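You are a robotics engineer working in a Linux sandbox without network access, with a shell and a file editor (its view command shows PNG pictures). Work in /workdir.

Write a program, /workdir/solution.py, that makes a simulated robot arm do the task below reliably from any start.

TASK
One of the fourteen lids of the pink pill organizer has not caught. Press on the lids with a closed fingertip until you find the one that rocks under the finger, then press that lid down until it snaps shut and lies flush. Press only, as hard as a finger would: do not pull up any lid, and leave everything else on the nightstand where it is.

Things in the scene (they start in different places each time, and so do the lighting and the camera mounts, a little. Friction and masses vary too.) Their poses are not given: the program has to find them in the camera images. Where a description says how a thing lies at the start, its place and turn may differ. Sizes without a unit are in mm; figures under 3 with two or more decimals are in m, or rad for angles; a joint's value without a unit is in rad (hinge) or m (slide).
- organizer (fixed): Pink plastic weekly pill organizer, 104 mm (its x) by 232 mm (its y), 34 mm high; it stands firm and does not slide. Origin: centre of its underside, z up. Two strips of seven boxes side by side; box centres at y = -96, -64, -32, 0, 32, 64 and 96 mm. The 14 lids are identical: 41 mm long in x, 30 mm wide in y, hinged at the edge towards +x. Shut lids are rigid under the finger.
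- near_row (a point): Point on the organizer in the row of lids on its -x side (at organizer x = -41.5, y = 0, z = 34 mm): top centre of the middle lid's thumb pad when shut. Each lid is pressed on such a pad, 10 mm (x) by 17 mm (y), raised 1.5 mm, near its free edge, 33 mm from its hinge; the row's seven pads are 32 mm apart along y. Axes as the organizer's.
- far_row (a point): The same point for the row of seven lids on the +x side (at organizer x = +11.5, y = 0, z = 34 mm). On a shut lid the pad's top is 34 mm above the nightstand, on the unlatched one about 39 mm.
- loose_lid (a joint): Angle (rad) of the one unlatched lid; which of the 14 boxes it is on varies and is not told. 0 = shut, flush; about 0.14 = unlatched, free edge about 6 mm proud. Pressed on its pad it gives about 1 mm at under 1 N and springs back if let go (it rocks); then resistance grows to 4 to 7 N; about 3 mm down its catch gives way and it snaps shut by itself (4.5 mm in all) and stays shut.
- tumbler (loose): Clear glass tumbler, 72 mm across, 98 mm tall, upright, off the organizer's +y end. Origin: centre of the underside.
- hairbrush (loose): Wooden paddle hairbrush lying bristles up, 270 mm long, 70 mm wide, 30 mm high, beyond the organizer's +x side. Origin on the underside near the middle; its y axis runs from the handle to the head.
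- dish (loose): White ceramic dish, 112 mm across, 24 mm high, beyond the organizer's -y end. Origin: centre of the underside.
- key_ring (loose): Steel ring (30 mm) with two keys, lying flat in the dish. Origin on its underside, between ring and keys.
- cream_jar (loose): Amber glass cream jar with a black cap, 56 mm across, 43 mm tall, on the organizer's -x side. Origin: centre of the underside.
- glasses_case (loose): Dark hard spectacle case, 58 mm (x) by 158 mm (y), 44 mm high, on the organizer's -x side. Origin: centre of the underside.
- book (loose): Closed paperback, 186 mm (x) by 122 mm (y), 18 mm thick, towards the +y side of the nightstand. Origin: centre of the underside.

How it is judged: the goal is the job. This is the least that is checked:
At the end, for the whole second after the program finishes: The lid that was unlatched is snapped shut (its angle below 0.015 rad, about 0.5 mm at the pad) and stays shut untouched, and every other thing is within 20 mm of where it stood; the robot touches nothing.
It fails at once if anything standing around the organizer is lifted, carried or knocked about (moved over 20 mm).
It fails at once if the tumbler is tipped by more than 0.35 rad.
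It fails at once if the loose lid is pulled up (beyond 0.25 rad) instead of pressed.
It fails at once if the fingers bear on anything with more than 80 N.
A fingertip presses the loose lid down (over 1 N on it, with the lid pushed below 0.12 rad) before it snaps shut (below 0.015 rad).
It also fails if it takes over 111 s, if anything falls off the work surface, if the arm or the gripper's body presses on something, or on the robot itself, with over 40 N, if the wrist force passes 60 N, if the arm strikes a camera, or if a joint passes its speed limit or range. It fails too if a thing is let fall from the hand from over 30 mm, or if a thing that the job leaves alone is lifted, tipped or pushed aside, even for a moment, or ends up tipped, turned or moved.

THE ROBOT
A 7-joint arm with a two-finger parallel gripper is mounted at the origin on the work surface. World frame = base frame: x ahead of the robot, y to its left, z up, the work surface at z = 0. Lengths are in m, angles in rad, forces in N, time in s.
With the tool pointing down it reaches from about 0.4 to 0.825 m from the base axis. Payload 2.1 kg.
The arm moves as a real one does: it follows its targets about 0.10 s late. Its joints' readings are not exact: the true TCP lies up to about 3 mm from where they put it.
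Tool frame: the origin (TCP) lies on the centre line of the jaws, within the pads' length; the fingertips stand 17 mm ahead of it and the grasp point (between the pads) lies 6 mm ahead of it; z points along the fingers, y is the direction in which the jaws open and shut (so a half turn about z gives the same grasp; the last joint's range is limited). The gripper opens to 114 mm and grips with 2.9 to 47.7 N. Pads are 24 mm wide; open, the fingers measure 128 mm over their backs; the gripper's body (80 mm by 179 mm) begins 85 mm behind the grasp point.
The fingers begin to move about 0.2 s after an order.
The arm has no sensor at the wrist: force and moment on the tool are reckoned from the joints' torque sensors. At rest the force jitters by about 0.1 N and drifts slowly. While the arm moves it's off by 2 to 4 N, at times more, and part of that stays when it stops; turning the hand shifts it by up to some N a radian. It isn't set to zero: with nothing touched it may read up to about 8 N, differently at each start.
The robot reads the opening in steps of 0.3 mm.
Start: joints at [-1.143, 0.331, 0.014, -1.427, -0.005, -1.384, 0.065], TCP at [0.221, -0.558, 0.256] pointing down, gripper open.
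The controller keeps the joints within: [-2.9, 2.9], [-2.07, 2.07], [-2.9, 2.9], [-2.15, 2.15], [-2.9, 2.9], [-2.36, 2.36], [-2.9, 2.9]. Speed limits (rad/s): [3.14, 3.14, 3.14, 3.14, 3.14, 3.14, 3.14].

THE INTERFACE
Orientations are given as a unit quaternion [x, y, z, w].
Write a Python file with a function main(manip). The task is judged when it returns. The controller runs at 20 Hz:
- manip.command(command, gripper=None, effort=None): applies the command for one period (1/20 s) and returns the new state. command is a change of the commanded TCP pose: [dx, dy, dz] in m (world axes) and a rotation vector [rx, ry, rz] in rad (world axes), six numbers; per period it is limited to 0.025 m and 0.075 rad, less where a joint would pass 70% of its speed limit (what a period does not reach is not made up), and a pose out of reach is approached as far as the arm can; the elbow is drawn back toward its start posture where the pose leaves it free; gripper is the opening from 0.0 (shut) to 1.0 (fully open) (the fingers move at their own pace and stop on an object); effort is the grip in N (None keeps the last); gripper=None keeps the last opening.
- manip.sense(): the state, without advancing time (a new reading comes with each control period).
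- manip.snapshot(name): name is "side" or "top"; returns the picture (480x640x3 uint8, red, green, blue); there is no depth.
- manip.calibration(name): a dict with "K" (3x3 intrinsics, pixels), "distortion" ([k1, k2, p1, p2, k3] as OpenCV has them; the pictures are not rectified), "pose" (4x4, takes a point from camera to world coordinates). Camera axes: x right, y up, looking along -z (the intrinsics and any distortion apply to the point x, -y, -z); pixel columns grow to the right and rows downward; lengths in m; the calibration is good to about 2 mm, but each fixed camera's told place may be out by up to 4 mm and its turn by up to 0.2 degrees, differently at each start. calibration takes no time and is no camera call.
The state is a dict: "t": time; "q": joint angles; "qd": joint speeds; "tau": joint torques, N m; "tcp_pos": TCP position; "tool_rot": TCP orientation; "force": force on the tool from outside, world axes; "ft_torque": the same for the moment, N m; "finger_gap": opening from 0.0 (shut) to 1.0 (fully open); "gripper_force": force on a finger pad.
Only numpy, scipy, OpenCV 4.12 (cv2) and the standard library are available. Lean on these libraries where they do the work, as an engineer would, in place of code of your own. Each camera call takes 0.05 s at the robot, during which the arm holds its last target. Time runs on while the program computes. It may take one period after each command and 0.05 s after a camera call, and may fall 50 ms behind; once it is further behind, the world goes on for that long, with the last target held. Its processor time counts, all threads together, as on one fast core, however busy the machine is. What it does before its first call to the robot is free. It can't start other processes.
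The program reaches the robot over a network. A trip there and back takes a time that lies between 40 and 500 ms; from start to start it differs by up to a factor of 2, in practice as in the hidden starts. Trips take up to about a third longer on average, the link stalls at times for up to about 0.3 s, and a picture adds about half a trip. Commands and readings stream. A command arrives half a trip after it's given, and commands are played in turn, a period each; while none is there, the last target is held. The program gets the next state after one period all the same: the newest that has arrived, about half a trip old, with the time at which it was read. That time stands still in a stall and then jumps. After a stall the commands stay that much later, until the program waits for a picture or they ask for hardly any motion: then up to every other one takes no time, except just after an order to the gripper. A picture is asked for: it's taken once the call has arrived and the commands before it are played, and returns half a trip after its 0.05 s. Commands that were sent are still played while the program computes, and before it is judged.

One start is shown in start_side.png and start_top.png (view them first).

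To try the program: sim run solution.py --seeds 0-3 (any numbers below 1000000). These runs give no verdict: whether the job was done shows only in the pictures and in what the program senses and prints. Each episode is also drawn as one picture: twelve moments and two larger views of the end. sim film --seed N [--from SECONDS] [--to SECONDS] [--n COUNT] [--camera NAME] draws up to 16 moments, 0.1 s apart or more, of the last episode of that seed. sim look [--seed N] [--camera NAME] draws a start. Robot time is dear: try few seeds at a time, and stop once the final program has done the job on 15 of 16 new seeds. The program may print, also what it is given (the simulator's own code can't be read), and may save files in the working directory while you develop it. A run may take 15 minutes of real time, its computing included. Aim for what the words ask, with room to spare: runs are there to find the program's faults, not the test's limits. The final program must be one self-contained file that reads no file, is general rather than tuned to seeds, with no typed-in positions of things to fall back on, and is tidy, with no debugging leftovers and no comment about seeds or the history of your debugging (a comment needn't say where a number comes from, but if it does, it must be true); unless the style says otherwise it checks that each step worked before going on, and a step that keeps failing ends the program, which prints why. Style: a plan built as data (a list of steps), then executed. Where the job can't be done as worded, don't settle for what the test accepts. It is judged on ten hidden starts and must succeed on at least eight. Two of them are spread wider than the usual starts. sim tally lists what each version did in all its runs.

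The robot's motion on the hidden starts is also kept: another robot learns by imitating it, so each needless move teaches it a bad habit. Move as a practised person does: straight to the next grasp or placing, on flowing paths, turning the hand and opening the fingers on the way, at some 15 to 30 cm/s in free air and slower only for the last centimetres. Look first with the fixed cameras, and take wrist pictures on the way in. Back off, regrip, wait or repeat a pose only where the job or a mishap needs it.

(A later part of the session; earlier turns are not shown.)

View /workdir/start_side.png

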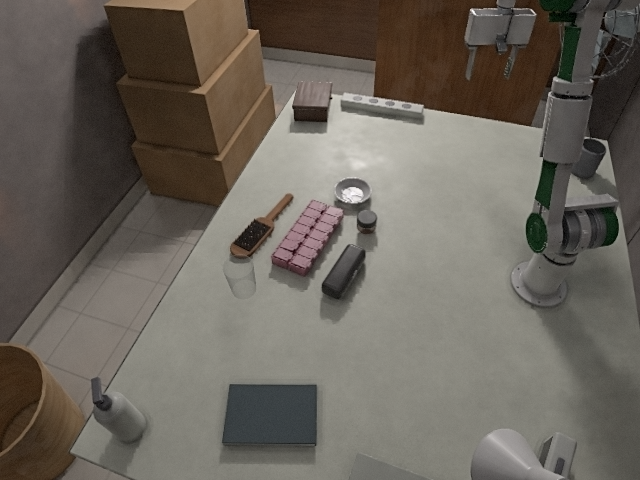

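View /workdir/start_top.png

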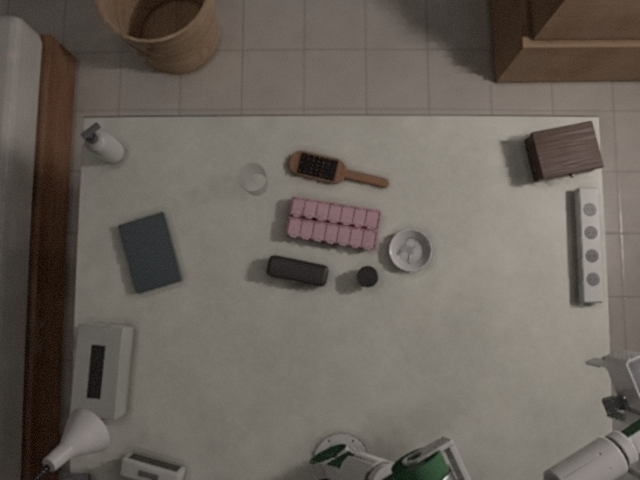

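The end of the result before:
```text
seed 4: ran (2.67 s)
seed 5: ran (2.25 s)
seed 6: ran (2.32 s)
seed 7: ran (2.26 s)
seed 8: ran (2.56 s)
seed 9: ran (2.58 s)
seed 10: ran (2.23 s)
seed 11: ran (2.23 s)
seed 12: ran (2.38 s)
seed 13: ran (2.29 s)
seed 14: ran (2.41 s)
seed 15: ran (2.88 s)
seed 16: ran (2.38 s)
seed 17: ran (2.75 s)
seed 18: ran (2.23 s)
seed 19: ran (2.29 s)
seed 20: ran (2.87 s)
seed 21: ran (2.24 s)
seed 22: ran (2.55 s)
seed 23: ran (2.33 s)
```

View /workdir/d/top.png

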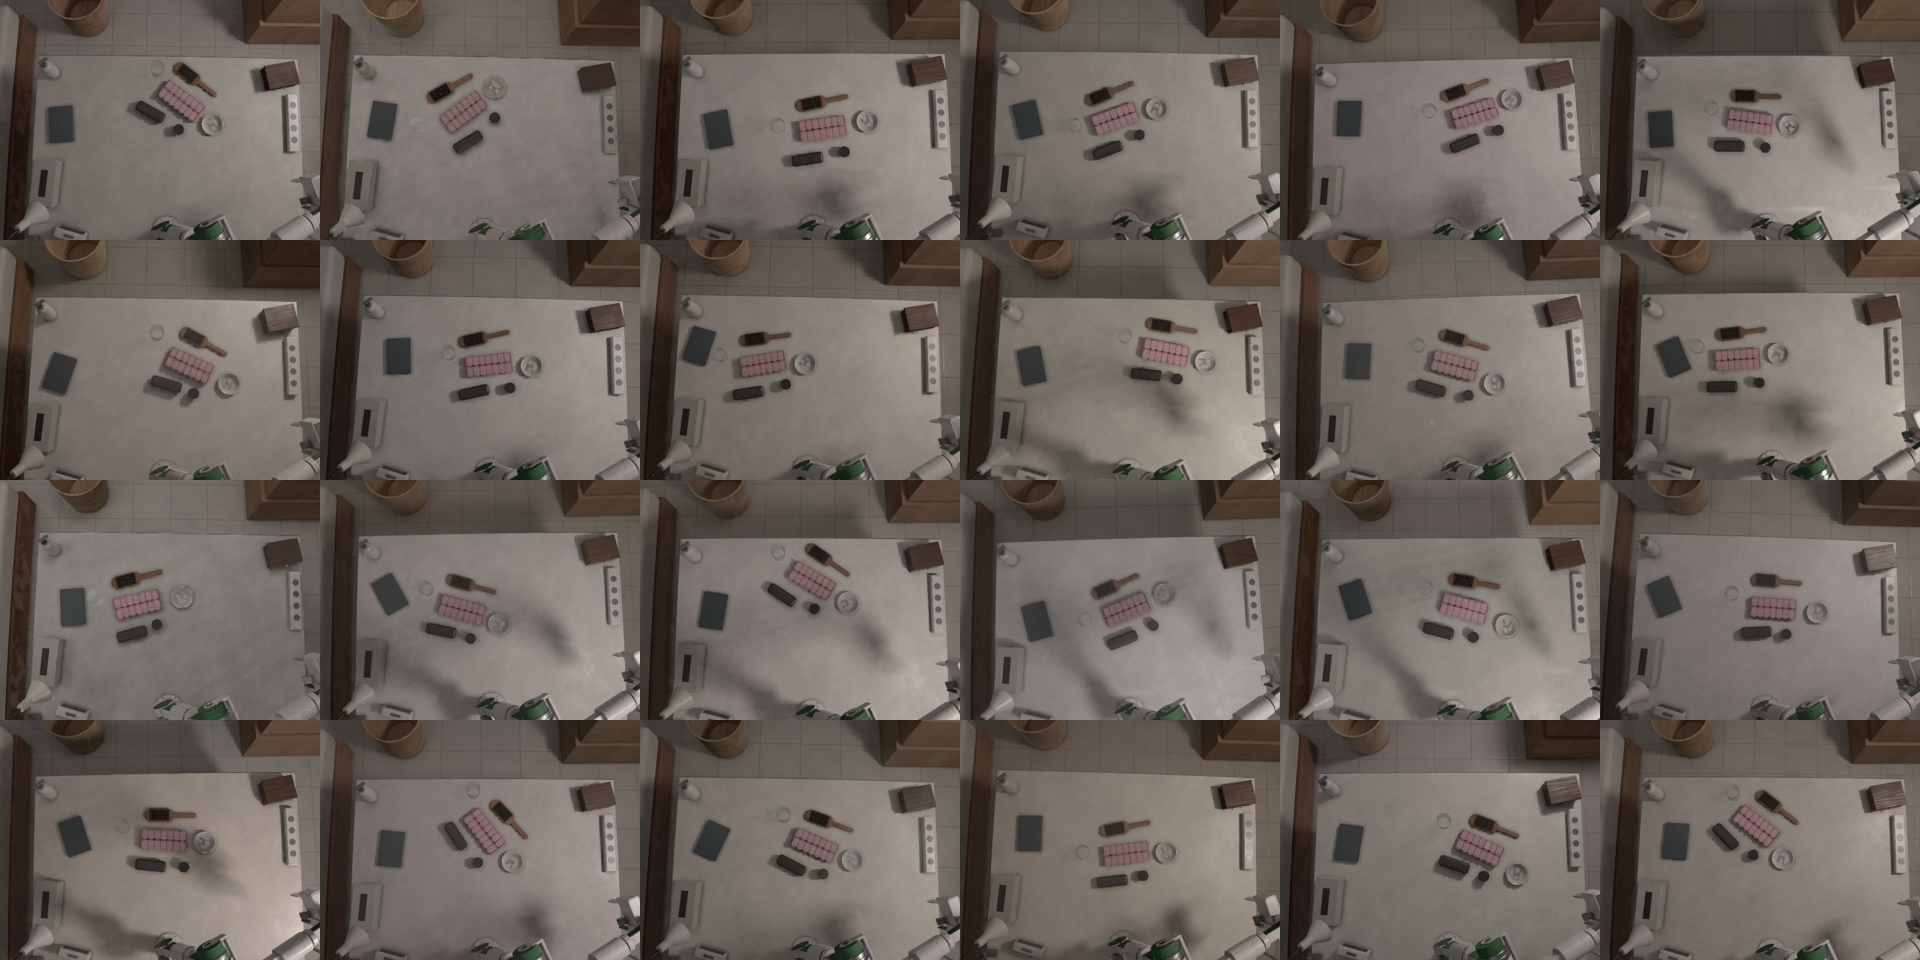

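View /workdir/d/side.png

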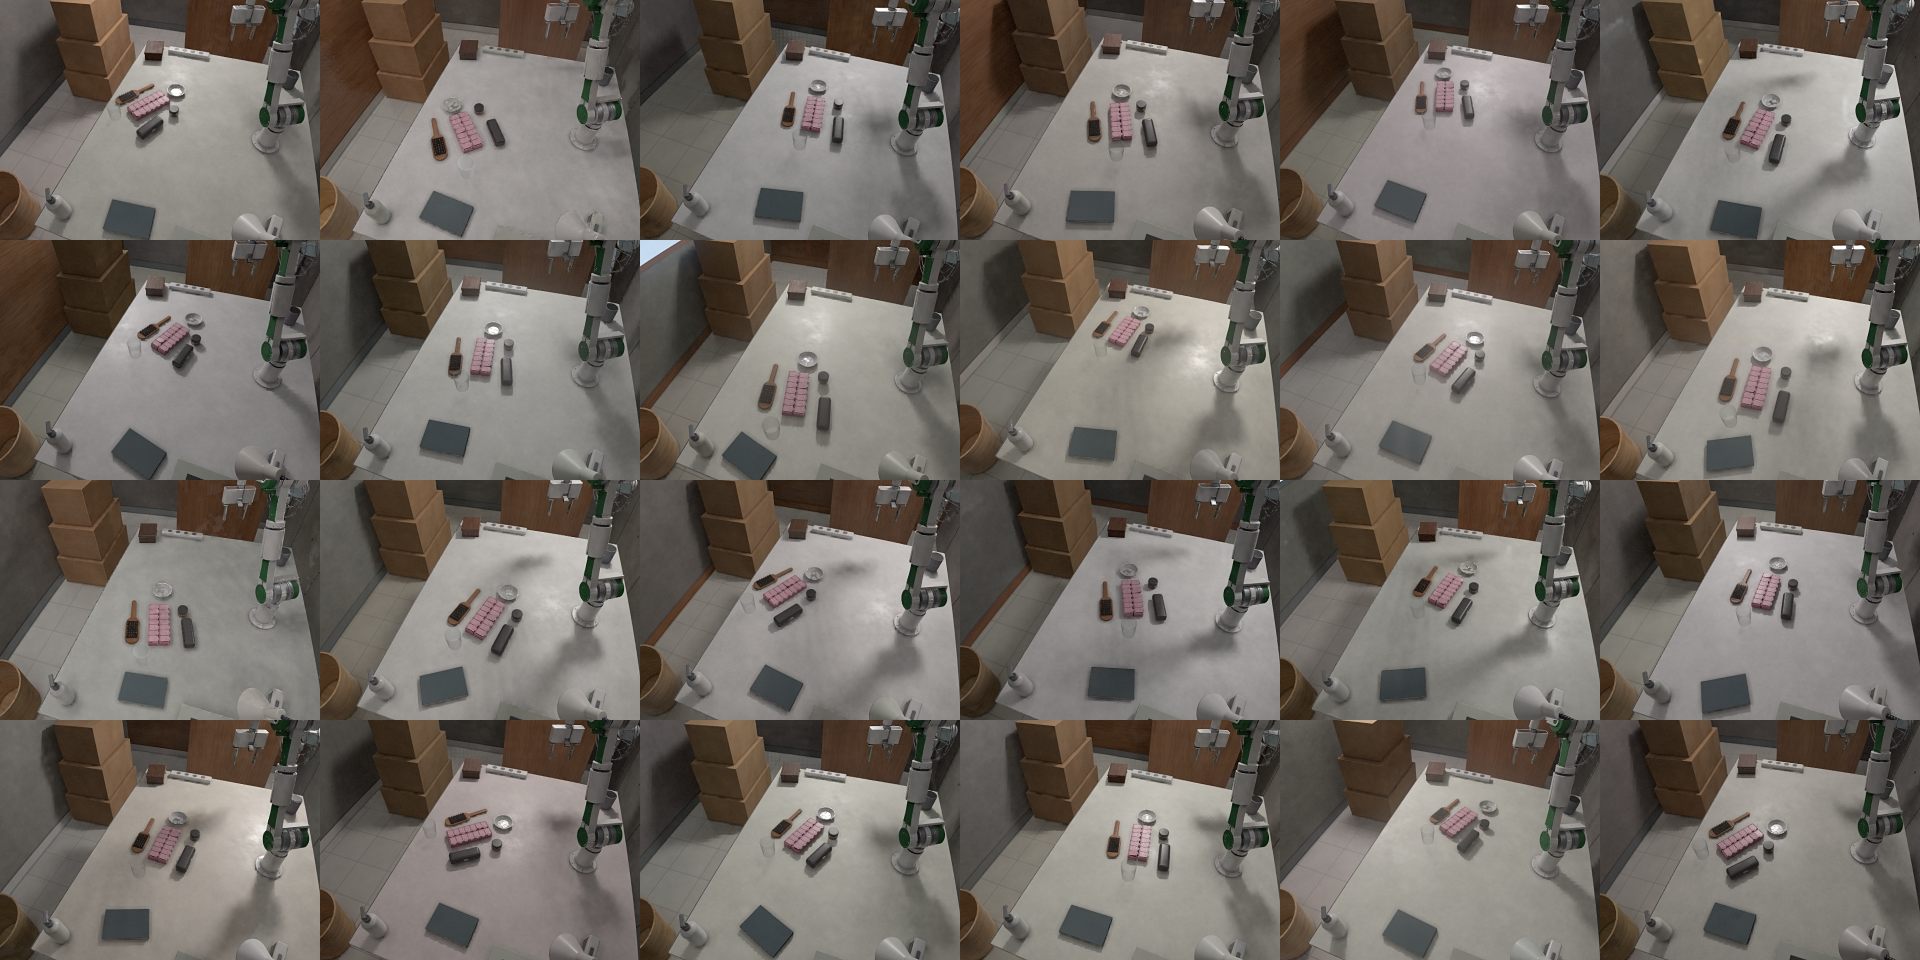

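```bash
cd /workdir; cat > vis.py <<'E'
import numpy as np, cv2
from scipy.optimize import least_squares, minimize
from scipy.ndimage import map_coordinates
SIZE=np.array([.104,.232,.0325])
class View:
    def __init__(s,img,cal):
        s.img=img.astype(np.float32); s.K=np.asarray(cal['K']); s.dist=np.asarray(cal['distortion'])
        pose=np.asarray(cal['pose']); s.R=pose[:3,:3]@np.diag([1.,-1,-1]); s.eye=pose[:3,3]
    def project(s,p):
        c=(p.reshape(-1,3)-s.eye)@s.R
        return cv2.projectPoints(c,np.zeros(3),np.zeros(3),s.K,s.dist)[0].reshape(*p.shape[:-1],2)
    def on_plane(s,px,z):
        n=cv2.undistortPoints(px.reshape(-1,1,2).astype(float),s.K,s.dist).reshape(-1,2)
        r=np.c_[n,np.ones(len(n))]@s.R.T
        return s.eye+r*((z-s.eye[2])/r[:,2:])
def world(pose,p):
    c,s=np.cos(pose[2]),np.sin(pose[2])
    return p@np.array([[c,s,0],[-s,c,0],[0,0,1]])+[pose[0],pose[1],0]
def pink(v):
    im=cv2.GaussianBlur(v.img,(0,0),1.0)+5
    l=np.log(im); l-=np.median(l[160:320,200:440].reshape(-1,3),axis=0)
    rg=l[...,0]-l[...,1]; bg=l[...,2]-l[...,1]
    return rg,bg,l[...,1]
def mask(v):
    rg,bg,g=pink(v)
    m=((rg>.14)&(bg>0.0)&(g>-1.2)).astype(np.uint8)
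    m=cv2.morphologyEx(m,cv2.MORPH_OPEN,np.ones((3,3)))
    m=cv2.morphologyEx(m,cv2.MORPH_CLOSE,np.ones((5,5)))
    cs=cv2.findContours(m,cv2.RETR_EXTERNAL,cv2.CHAIN_APPROX_NONE)[0]
    return max(cs,key=cv2.contourArea)[:,0].astype(float)
BOX=np.array([[x,y,z] for x in(-.5,.5) for y in (-.5,.5) for z in (0,1)])*SIZE
def rough(v,c):
    p=v.on_plane(c,.025)[:,:2]
    (x,y),(w,h),a=cv2.minAreaRect(p.astype(np.float32)*1000)
    a=np.radians(a+(90 if w>h else 0)); a=(a+np.pi/2)%np.pi-np.pi/2
    return np.array([x/1000,y/1000,a]),sorted((w,h))
def fit(v,c,p0):
    def res(p):
        h=cv2.convexHull(v.project(world(p,BOX)).astype(np.float32))
        return [cv2.pointPolygonTest(h,tuple(q),True) for q in c[::2]]
    r=least_squares(lambda d:res(p0+(d-1)*[.1,.1,1]),np.ones(3),diff_step=1e-3,loss='soft_l1',f_scale=.7)
    return p0+(r.x-1)*[.1,.1,1],np.sqrt(np.mean(r.fun**2))
def rect(v,pose,z=.0325,step=.0005):
    x,y=np.meshgrid(np.arange(-.065,.06501,step),np.arange(-.13,.13001,step))
    px=v.project(world(pose,np.stack([x,y,np.full_like(x,z)],-1))).astype(np.float32)
    return cv2.remap(v.img,px[...,0],px[...,1],cv2.INTER_CUBIC)
if __name__=='__main__':
    import pickle,glob
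    R={'top':[],'side':[]}
    for f in sorted(glob.glob('d/s*.pkl')):
        d=pickle.load(open(f,'rb')); o=[]
        for n in R:
            v=View(d[n][0],d['c'+n]); c=mask(v)
            if n=='top': p0,sz=rough(v,c)
            p,e=fit(v,c,p0); o.append(p); R[n].append(rect(v,p))
            o.append(e)
        print(f,np.round(sz),o[0].round(3),((o[2]-o[0])*[1e3,1e3,57.3]).round(1),round(o[1],2),round(o[3],2))
    for n in R:
        ims=[np.clip(i*190/np.percentile(i[...,0],80),0,255)[...,::-1].astype(np.uint8) for i in R[n]]
        cv2.imwrite('d/r%s.png'%n,np.vstack([np.hstack(ims[i:i+8]) for i in range(0,24,8)]))
        R[n]=cv2.resize(np.mean(ims,0),None,fx=2,fy=2)
    cv2.imwrite('d/mean.png',np.hstack(list(R.values())).astype(np.uint8))
E
python vis.py
```

View /workdir/d/rside.png

View /workdir/d/mean.png

```text
d/s000.pkl [107. 235.] [ 0.655 -0.066 -0.658] [-0.4  5.1  4. ] 1.83 5.95
d/s001.pkl [102. 232.] [0.599 0.118 0.687] [-0.3 -6.8 -3.4] 2.04 1.47
d/s002.pkl [102. 234.] [ 0.503 -0.043  0.134] [3.9 1.9 3. ] 1.73 2.25
d/s003.pkl [102. 234.] [0.542 0.063 0.368] [ 3.   1.7 -0.6] 1.63 1.87
d/s004.pkl [100. 232.] [ 0.604 -0.144  0.336] [ 4.8 -2.1 -4. ] 3.09 3.73
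d/s005.pkl [100. 231.] [ 0.54   0.084 -0.157] [1.8 0.6 3.3] 2.08 1.94
d/s006.pkl [103. 231.] [ 0.549 -0.115 -0.392] [-5.3  2.8  1.8] 2.59 3.3
d/s007.pkl [102. 234.] [0.536 0.016 0.136] [-1.7  0.  -1.9] 1.87 7.64
d/s008.pkl [103. 235.] [0.529 0.236 0.174] [ 0.5 -3.1  2.4] 1.62 1.9
d/s009.pkl [103. 235.] [ 0.614 -0.175 -0.178] [-6.8  8.2  3.8] 1.96 2.14
d/s010.pkl [105. 232.] [ 0.526 -0.004 -0.329] [-51.1  12.3  -5. ] 2.42 4.61
d/s011.pkl [101. 232.] [0.535 0.176 0.07 ] [10.3 -2.2  2.4] 1.62 2.2
d/s012.pkl [106. 233.] [0.52  0.168 0.259] [ 1.2 -4.1 -0.3] 1.54 0.98
d/s013.pkl [ 99. 233.] [ 0.498  0.147 -0.282] [-5.7 -3.4  1.8] 1.9 1.7
d/s014.pkl [104. 233.] [ 0.67   0.001 -0.539] [ 2.7 -3.8  1.8] 1.98 1.49
d/s015.pkl [100. 231.] [0.516 0.011 0.356] [-0.3 -0.5 -0.6] 2.1 1.29
d/s016.pkl [102. 232.] [ 0.522 -0.059 -0.231] [4.3 0.8 0.4] 1.94 1.7
d/s017.pkl [104. 232.] [ 0.51  -0.024 -0.053] [ 1.2 -2.9  6. ] 2.14 7.64
d/s018.pkl [ 98. 233.] [ 0.545  0.02  -0.022] [-2.1  4.   0.3] 2.69 2.24
d/s019.pkl [ 92. 230.] [0.564 0.068 0.732] [ 56.4 -53.6 -99.6] 11.04 3.53
d/s020.pkl [106. 232.] [ 0.539 -0.038 -0.391] [3.5 2.3 2.4] 1.61 4.26
d/s021.pkl [ 98. 233.] [0.475 0.002 0.15 ] [41.6  0.9  5.6] 2.04 9.85
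d/s022.pkl [105. 235.] [ 0.496 -0.151 -0.432] [ 0.8 -3.9  3.8] 1.68 2.34
d/s023.pkl [105. 235.] [ 0.638  0.081 -0.692] [4.1 2.5 0.9] 2.08 5.35
```

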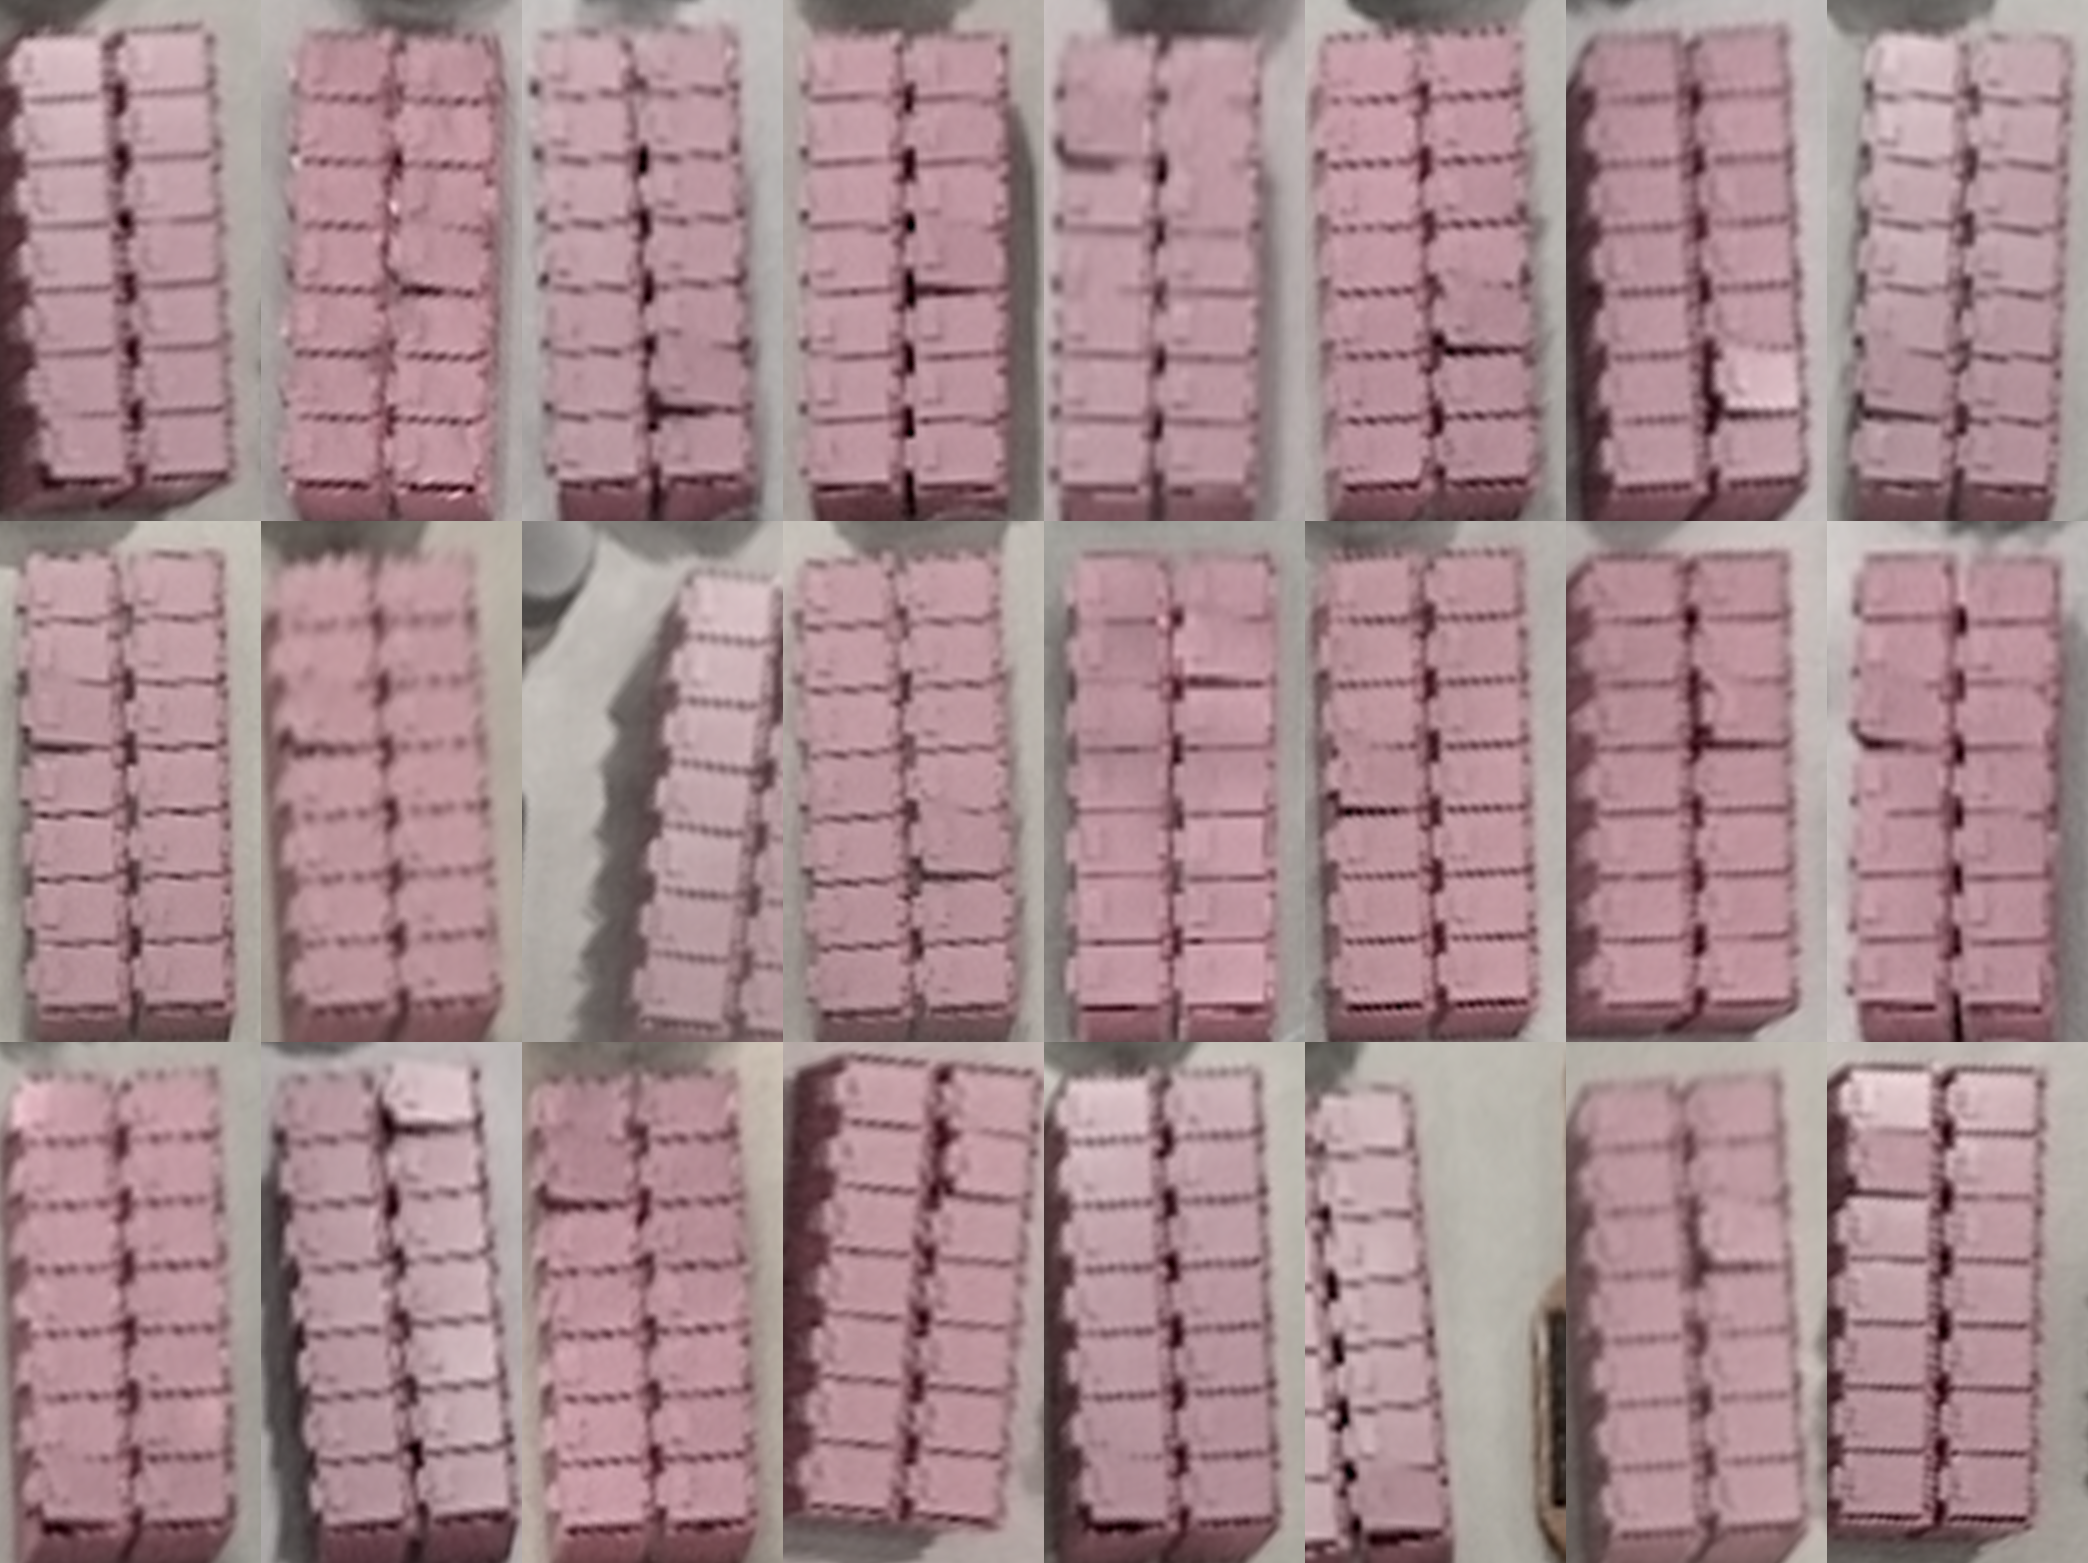

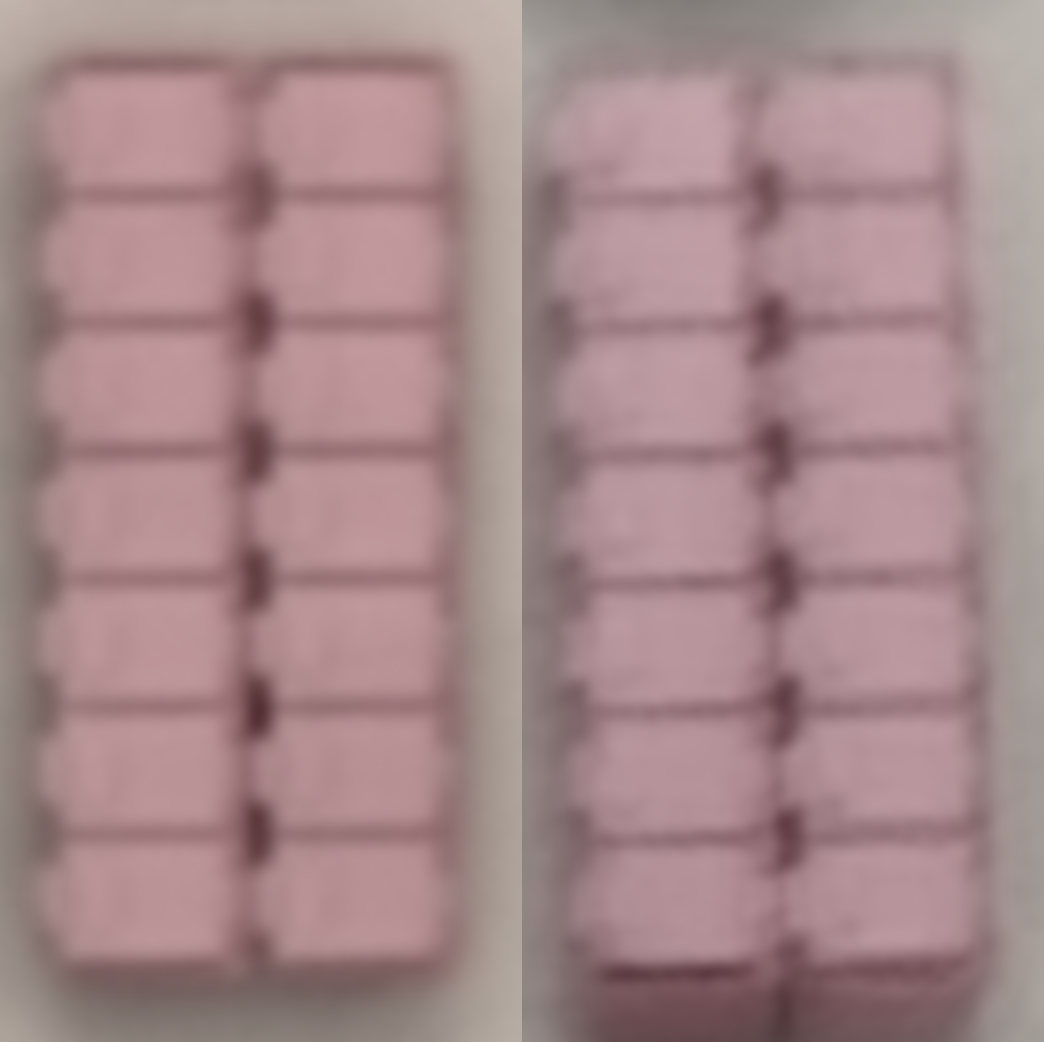

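```bash
cd /workdir; cat > vis.py <<'E'
import numpy as np, cv2
from scipy.optimize import minimize
from scipy.ndimage import map_coordinates
LID_Z=.0325; PITCH=.032
ROWS=(-.0415,.0115); COLS=np.arange(-3,4)*PITCH
class View:
    def __init__(s,img,cal):
        s.img=img.astype(np.float32); s.K=np.asarray(cal['K']); s.dist=np.asarray(cal['distortion'])
        pose=np.asarray(cal['pose']); s.R=pose[:3,:3]@np.diag([1.,-1,-1]); s.eye=pose[:3,3]
    def project(s,p):
        c=(p.reshape(-1,3)-s.eye)@s.R
        return cv2.projectPoints(c,np.zeros(3),np.zeros(3),s.K,s.dist)[0].reshape(*p.shape[:-1],2)
    def plane(s,pose,half,step):
        """picture of the lid plane: columns along x, rows along y"""
        c,sn=np.cos(pose[2]),np.sin(pose[2])
        ex,ey=np.array([c,sn,0]),np.array([-sn,c,0])
        n=np.round(np.array(half)/step).astype(int)
        o=np.array([pose[0],pose[1],LID_Z])-step*(n[0]*ex+n[1]*ey)
        H=s.R.T@np.column_stack([ex*step,ey*step,o-s.eye])
        mx,my=cv2.initUndistortRectifyMap(s.K,s.dist,np.linalg.inv(H),np.eye(3),tuple(2*n+1),cv2.CV_32FC1)
        return cv2.remap(s.img,mx,my,cv2.INTER_CUBIC)
def grid(half,step):
    n=np.round(np.array(half)/step).astype(int)
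    return np.meshgrid(np.arange(-n[0],n[0]+1)*step,np.arange(-n[1],n[1]+1)*step)
def shift(pose,dx,dy):
    c,s=np.cos(pose[2]),np.sin(pose[2]); return pose+[c*dx-s*dy,s*dx+c*dy,0]
def pinkness(im):
    l=np.log(np.maximum(cv2.GaussianBlur(im,(0,0),1.0),0)+20); l-=np.median(l.reshape(-1,3),axis=0)
    rg=l[...,0]-l[...,1]; bg=l[...,2]-l[...,1]
    return np.clip(np.minimum(rg,rg+3*bg)/.15,0,1)*(l[...,1]>-.6)
def coarse(v):
    step=.004; half=(.4,.6); mid=np.array([.55,0,0])
    p=pinkness(v.plane(mid,half,step)).astype(np.float32)
    x,y=grid((.14,.14),step); best=(-1,)
    for a in np.radians(np.arange(-90,90,3)):
        t=((abs(x*np.cos(a)+y*np.sin(a))<.052)&(abs(y*np.cos(a)-x*np.sin(a))<.116)).astype(np.float32)
        _,sc,_,at=cv2.minMaxLoc(cv2.filter2D(p,-1,t/t.sum(),borderType=cv2.BORDER_CONSTANT))
        if sc>best[0]: best=(sc,np.array([mid[0]-half[0]+at[0]*step,mid[1]-half[1]+at[1]*step,a]))
    return best
def dark(im,step):
    g=np.maximum(im[...,0],1); k=int(.010/step)|1
    g=cv2.GaussianBlur(g,(0,0),.0007/step)
    return 1-g/cv2.morphologyEx(g,cv2.MORPH_CLOSE,np.ones((k,k)))
def refine(v,pose):
    step=.001; half=np.array([.044,.100]); m=.014
    x,y=grid(half,step); d=abs(y%PITCH-PITCH/2)
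    t=np.maximum(.5*(d<.0015),1.*((abs(x)<.0025)&(d<.0065))); t=np.maximum(t,.3*(abs(x)<.0025))
    t=cv2.GaussianBlur(t.astype(np.float32),(0,0),1.3); best=(-1,)
    for a in np.radians(np.arange(-6,6.1,.5)):
        p=pose+[0,0,a]
        _,sc,_,at=cv2.minMaxLoc(cv2.matchTemplate(dark(v.plane(p,half+m,step),step),t,cv2.TM_CCOEFF_NORMED))
        if sc>best[0]: best=(sc,shift(p,at[0]*step-m,at[1]*step-m))
    return best
def scores(v,pose):
    step=.001; half=(.065,.13); x,y=grid(half,step); im=v.plane(pose,half,step); d=dark(im,step)
    D=np.array([[d[(abs(x-r-.004)<.0105)&(abs(y-s+.001)<.0045)].mean() for s in (np.arange(8)-3.5)*PITCH] for r in ROWS])
    base=np.median(D[:,1:-1]); E=D-np.median(D[:,1:-1],axis=1,keepdims=True)
    E[:,-1]=D[:,-1]-D[::-1,-1]; E[:,0]=0
    return (E[:,1:]-np.minimum(E[:,:-1],0))/base
if __name__=='__main__':
    import pickle,glob,time
    R=[];df=[]
    for f in sorted(glob.glob('d/s*.pkl')):
        d=pickle.load(open(f,'rb')); t0=time.process_time()
        T,S=[View(d[n][0],d['c'+n]) for n in('top','side')]
        s0,p0=coarse(T); s1,p1=refine(T,p0); s2,p2=refine(S,p1); sc=scores(S,p2)
        o=np.argsort(-sc.ravel())
        df.append((p2-p1)*[1e3,1e3,57.3])
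        print(f,np.round([s0,s1,s2],2),p1.round(3),((p1-p0)*[1e3,1e3,57.3]).round(1),df[-1].round(1),divmod(int(o[0]),7),sc.ravel()[o[:3]].round(2),round(time.process_time()-t0,2))
        i=S.plane(p2,(.065,.13),.0005); i=np.clip(i*190/np.percentile(i[...,0],80),0,255)[...,::-1].astype(np.uint8).copy()
        cv2.circle(i,(int(130+ROWS[o[0]//7]*2000),int(260+COLS[o[0]%7]*2000)),5,(0,255,0),1); R.append(i)
    print(np.mean(df,0),np.std(df,0))
    cv2.imwrite('d/rside.png',np.vstack([np.hstack(R[i:i+8]) for i in range(0,24,8)]))
E
python vis.py
```

View /workdir/d/rside.png

```text
d/s000.pkl [0.97 0.9  0.87] [ 0.654 -0.068 -0.646] [-0.2 -3.6 -1. ] [-2.2  5.4  0. ] (0, 6) [1.32 0.47 0.28] 0.37
d/s001.pkl [0.96 0.89 0.7 ] [0.598 0.116 0.654] [0.  0.  1.5] [ 1.4 -5.2 -0.5] (1, 3) [2.44 0.23 0.22] 0.35
d/s002.pkl [0.96 0.89 0.79] [ 0.501 -0.045  0.148] [-0.8 -1.1 -0.5] [ 2.   0.3 -0.5] (1, 5) [3.3  0.32 0.26] 0.33
d/s003.pkl [0.96 0.91 0.82] [0.539 0.06  0.358] [-3.2 -0.1 -0.5] [4.  3.6 0. ] (1, 3) [2.91 0.73 0.24] 0.33
d/s004.pkl [0.89 0.93 0.79] [ 0.6   -0.148  0.279] [-2.1 -3.7  1. ] [1.  0.3 0. ] (0, 1) [1.97 0.79 0.47] 0.33
d/s005.pkl [0.97 0.9  0.81] [ 0.537  0.083 -0.148] [-1.1 -0.8  0.5] [2.1 0.7 0. ] (1, 4) [2.28 0.43 0.35] 0.32
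d/s006.pkl [0.94 0.88 0.8 ] [ 0.546 -0.116 -0.41 ] [ 0.2 -4.5  0.5] [-0.5  1.3 -0.5] (1, 5) [2.19 0.37 0.27] 0.34
d/s007.pkl [0.96 0.9  0.8 ] [0.535 0.014 0.14 ] [ 1.3 -1.8 -1. ] [2.7 2.4 0. ] (0, 5) [2.91 0.5  0.19] 0.35
d/s008.pkl [0.96 0.9  0.8 ] [0.529 0.235 0.183] [-0.8 -1.2 -1.5] [ 0.6 -2.9  0.5] (0, 2) [2.41 0.27 0.19] 0.31
d/s009.pkl [0.97 0.91 0.84] [ 0.61  -0.176 -0.175] [ 0.3 -4.1  2. ] [-4.5  8.9  0. ] (0, 2) [2.35 0.26 0.24] 0.29
d/s010.pkl [0.93 0.9  0.8 ] [ 0.525 -0.005 -0.297] [ 2.9 -0.9  1. ] [5.7 1.4 0. ] (1, 1) [2.25 0.27 0.19] 0.3
d/s011.pkl [0.97 0.89 0.8 ] [0.533 0.175 0.061] [-0.9 -1.1  3.5] [10.  -0.4  0. ] (1, 4) [2.25 0.39 0.25] 0.31
d/s012.pkl [0.98 0.89 0.8 ] [0.519 0.168 0.253] [ 1.   0.3 -0.5] [ 2.2 -4.6  0. ] (1, 1) [2.91 0.52 0.47] 0.3
d/s013.pkl [0.95 0.91 0.85] [ 0.498  0.147 -0.288] [-0.3 -1.   1.5] [-7.4 -4.1  0.5] (0, 3) [2.09 0.25 0.19] 0.31
d/s014.pkl [0.97 0.87 0.86] [ 0.669  0.001 -0.524] [2.7 0.7 0. ] [ 2.4 -3.8 -0.5] (1, 2) [1.62 0.52 0.29] 0.32
d/s015.pkl [0.93 0.91 0.81] [0.515 0.009 0.358] [ 1.1 -2.8 -0.5] [0. 0. 0.] (0, 2) [2.81 0.69 0.35] 0.32
d/s016.pkl [0.97 0.91 0.87] [ 0.518 -0.06  -0.271] [ 0.   0.  -0.5] [6.3 0.4 0.5] (0, 6) [2.21 0.24 0.19] 0.32
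d/s017.pkl [0.96 0.91 0.82] [ 0.511 -0.025 -0.044] [ 1.  -1.  -2.5] [ 4.8 -5.2  0. ] (1, 0) [1.5  0.24 0.23] 0.33
d/s018.pkl [0.93 0.9  0.83] [ 0.542  0.02  -0.07 ] [ 0.  0. -4.] [-0.8  3.1  0.5] (0, 1) [2.28 0.22 0.13] 0.34
d/s019.pkl [0.84 0.92 0.84] [ 0.615  0.012 -0.916] [ 1.4 -0.2  1.5] [ 2.9 -5.4  0. ] (1, 1) [0.82 0.28 0.22] 0.32
d/s020.pkl [0.96 0.91 0.87] [ 0.538 -0.041 -0.393] [-0.4 -0.9  1.5] [3.4 2.9 0. ] (0, 6) [2.65 0.13 0.06] 0.33
d/s021.pkl [0.93 0.85 0.8 ] [0.474 0.001 0.157] [-0.2  1.   0. ] [-8.6 -3.4  0. ] (1, 6) [2.41 0.23 0.19] 0.33
d/s022.pkl [0.97 0.9  0.8 ] [ 0.496 -0.153 -0.428] [ 1.8 -0.8 -0.5] [ 1.8 -0.8  0. ] (1, 2) [2.49 0.18 0.16] 0.32
d/s023.pkl [0.94 0.93 0.87] [ 0.636  0.081 -0.663] [ 1.7 -2.6  1. ] [-2.6  3.2  0.5] (0, 1) [1.41 0.3  0.26] 0.33
[ 1.10984171 -0.07776329  0.02083487] [4.06135086 3.63101915 0.30549913]
```

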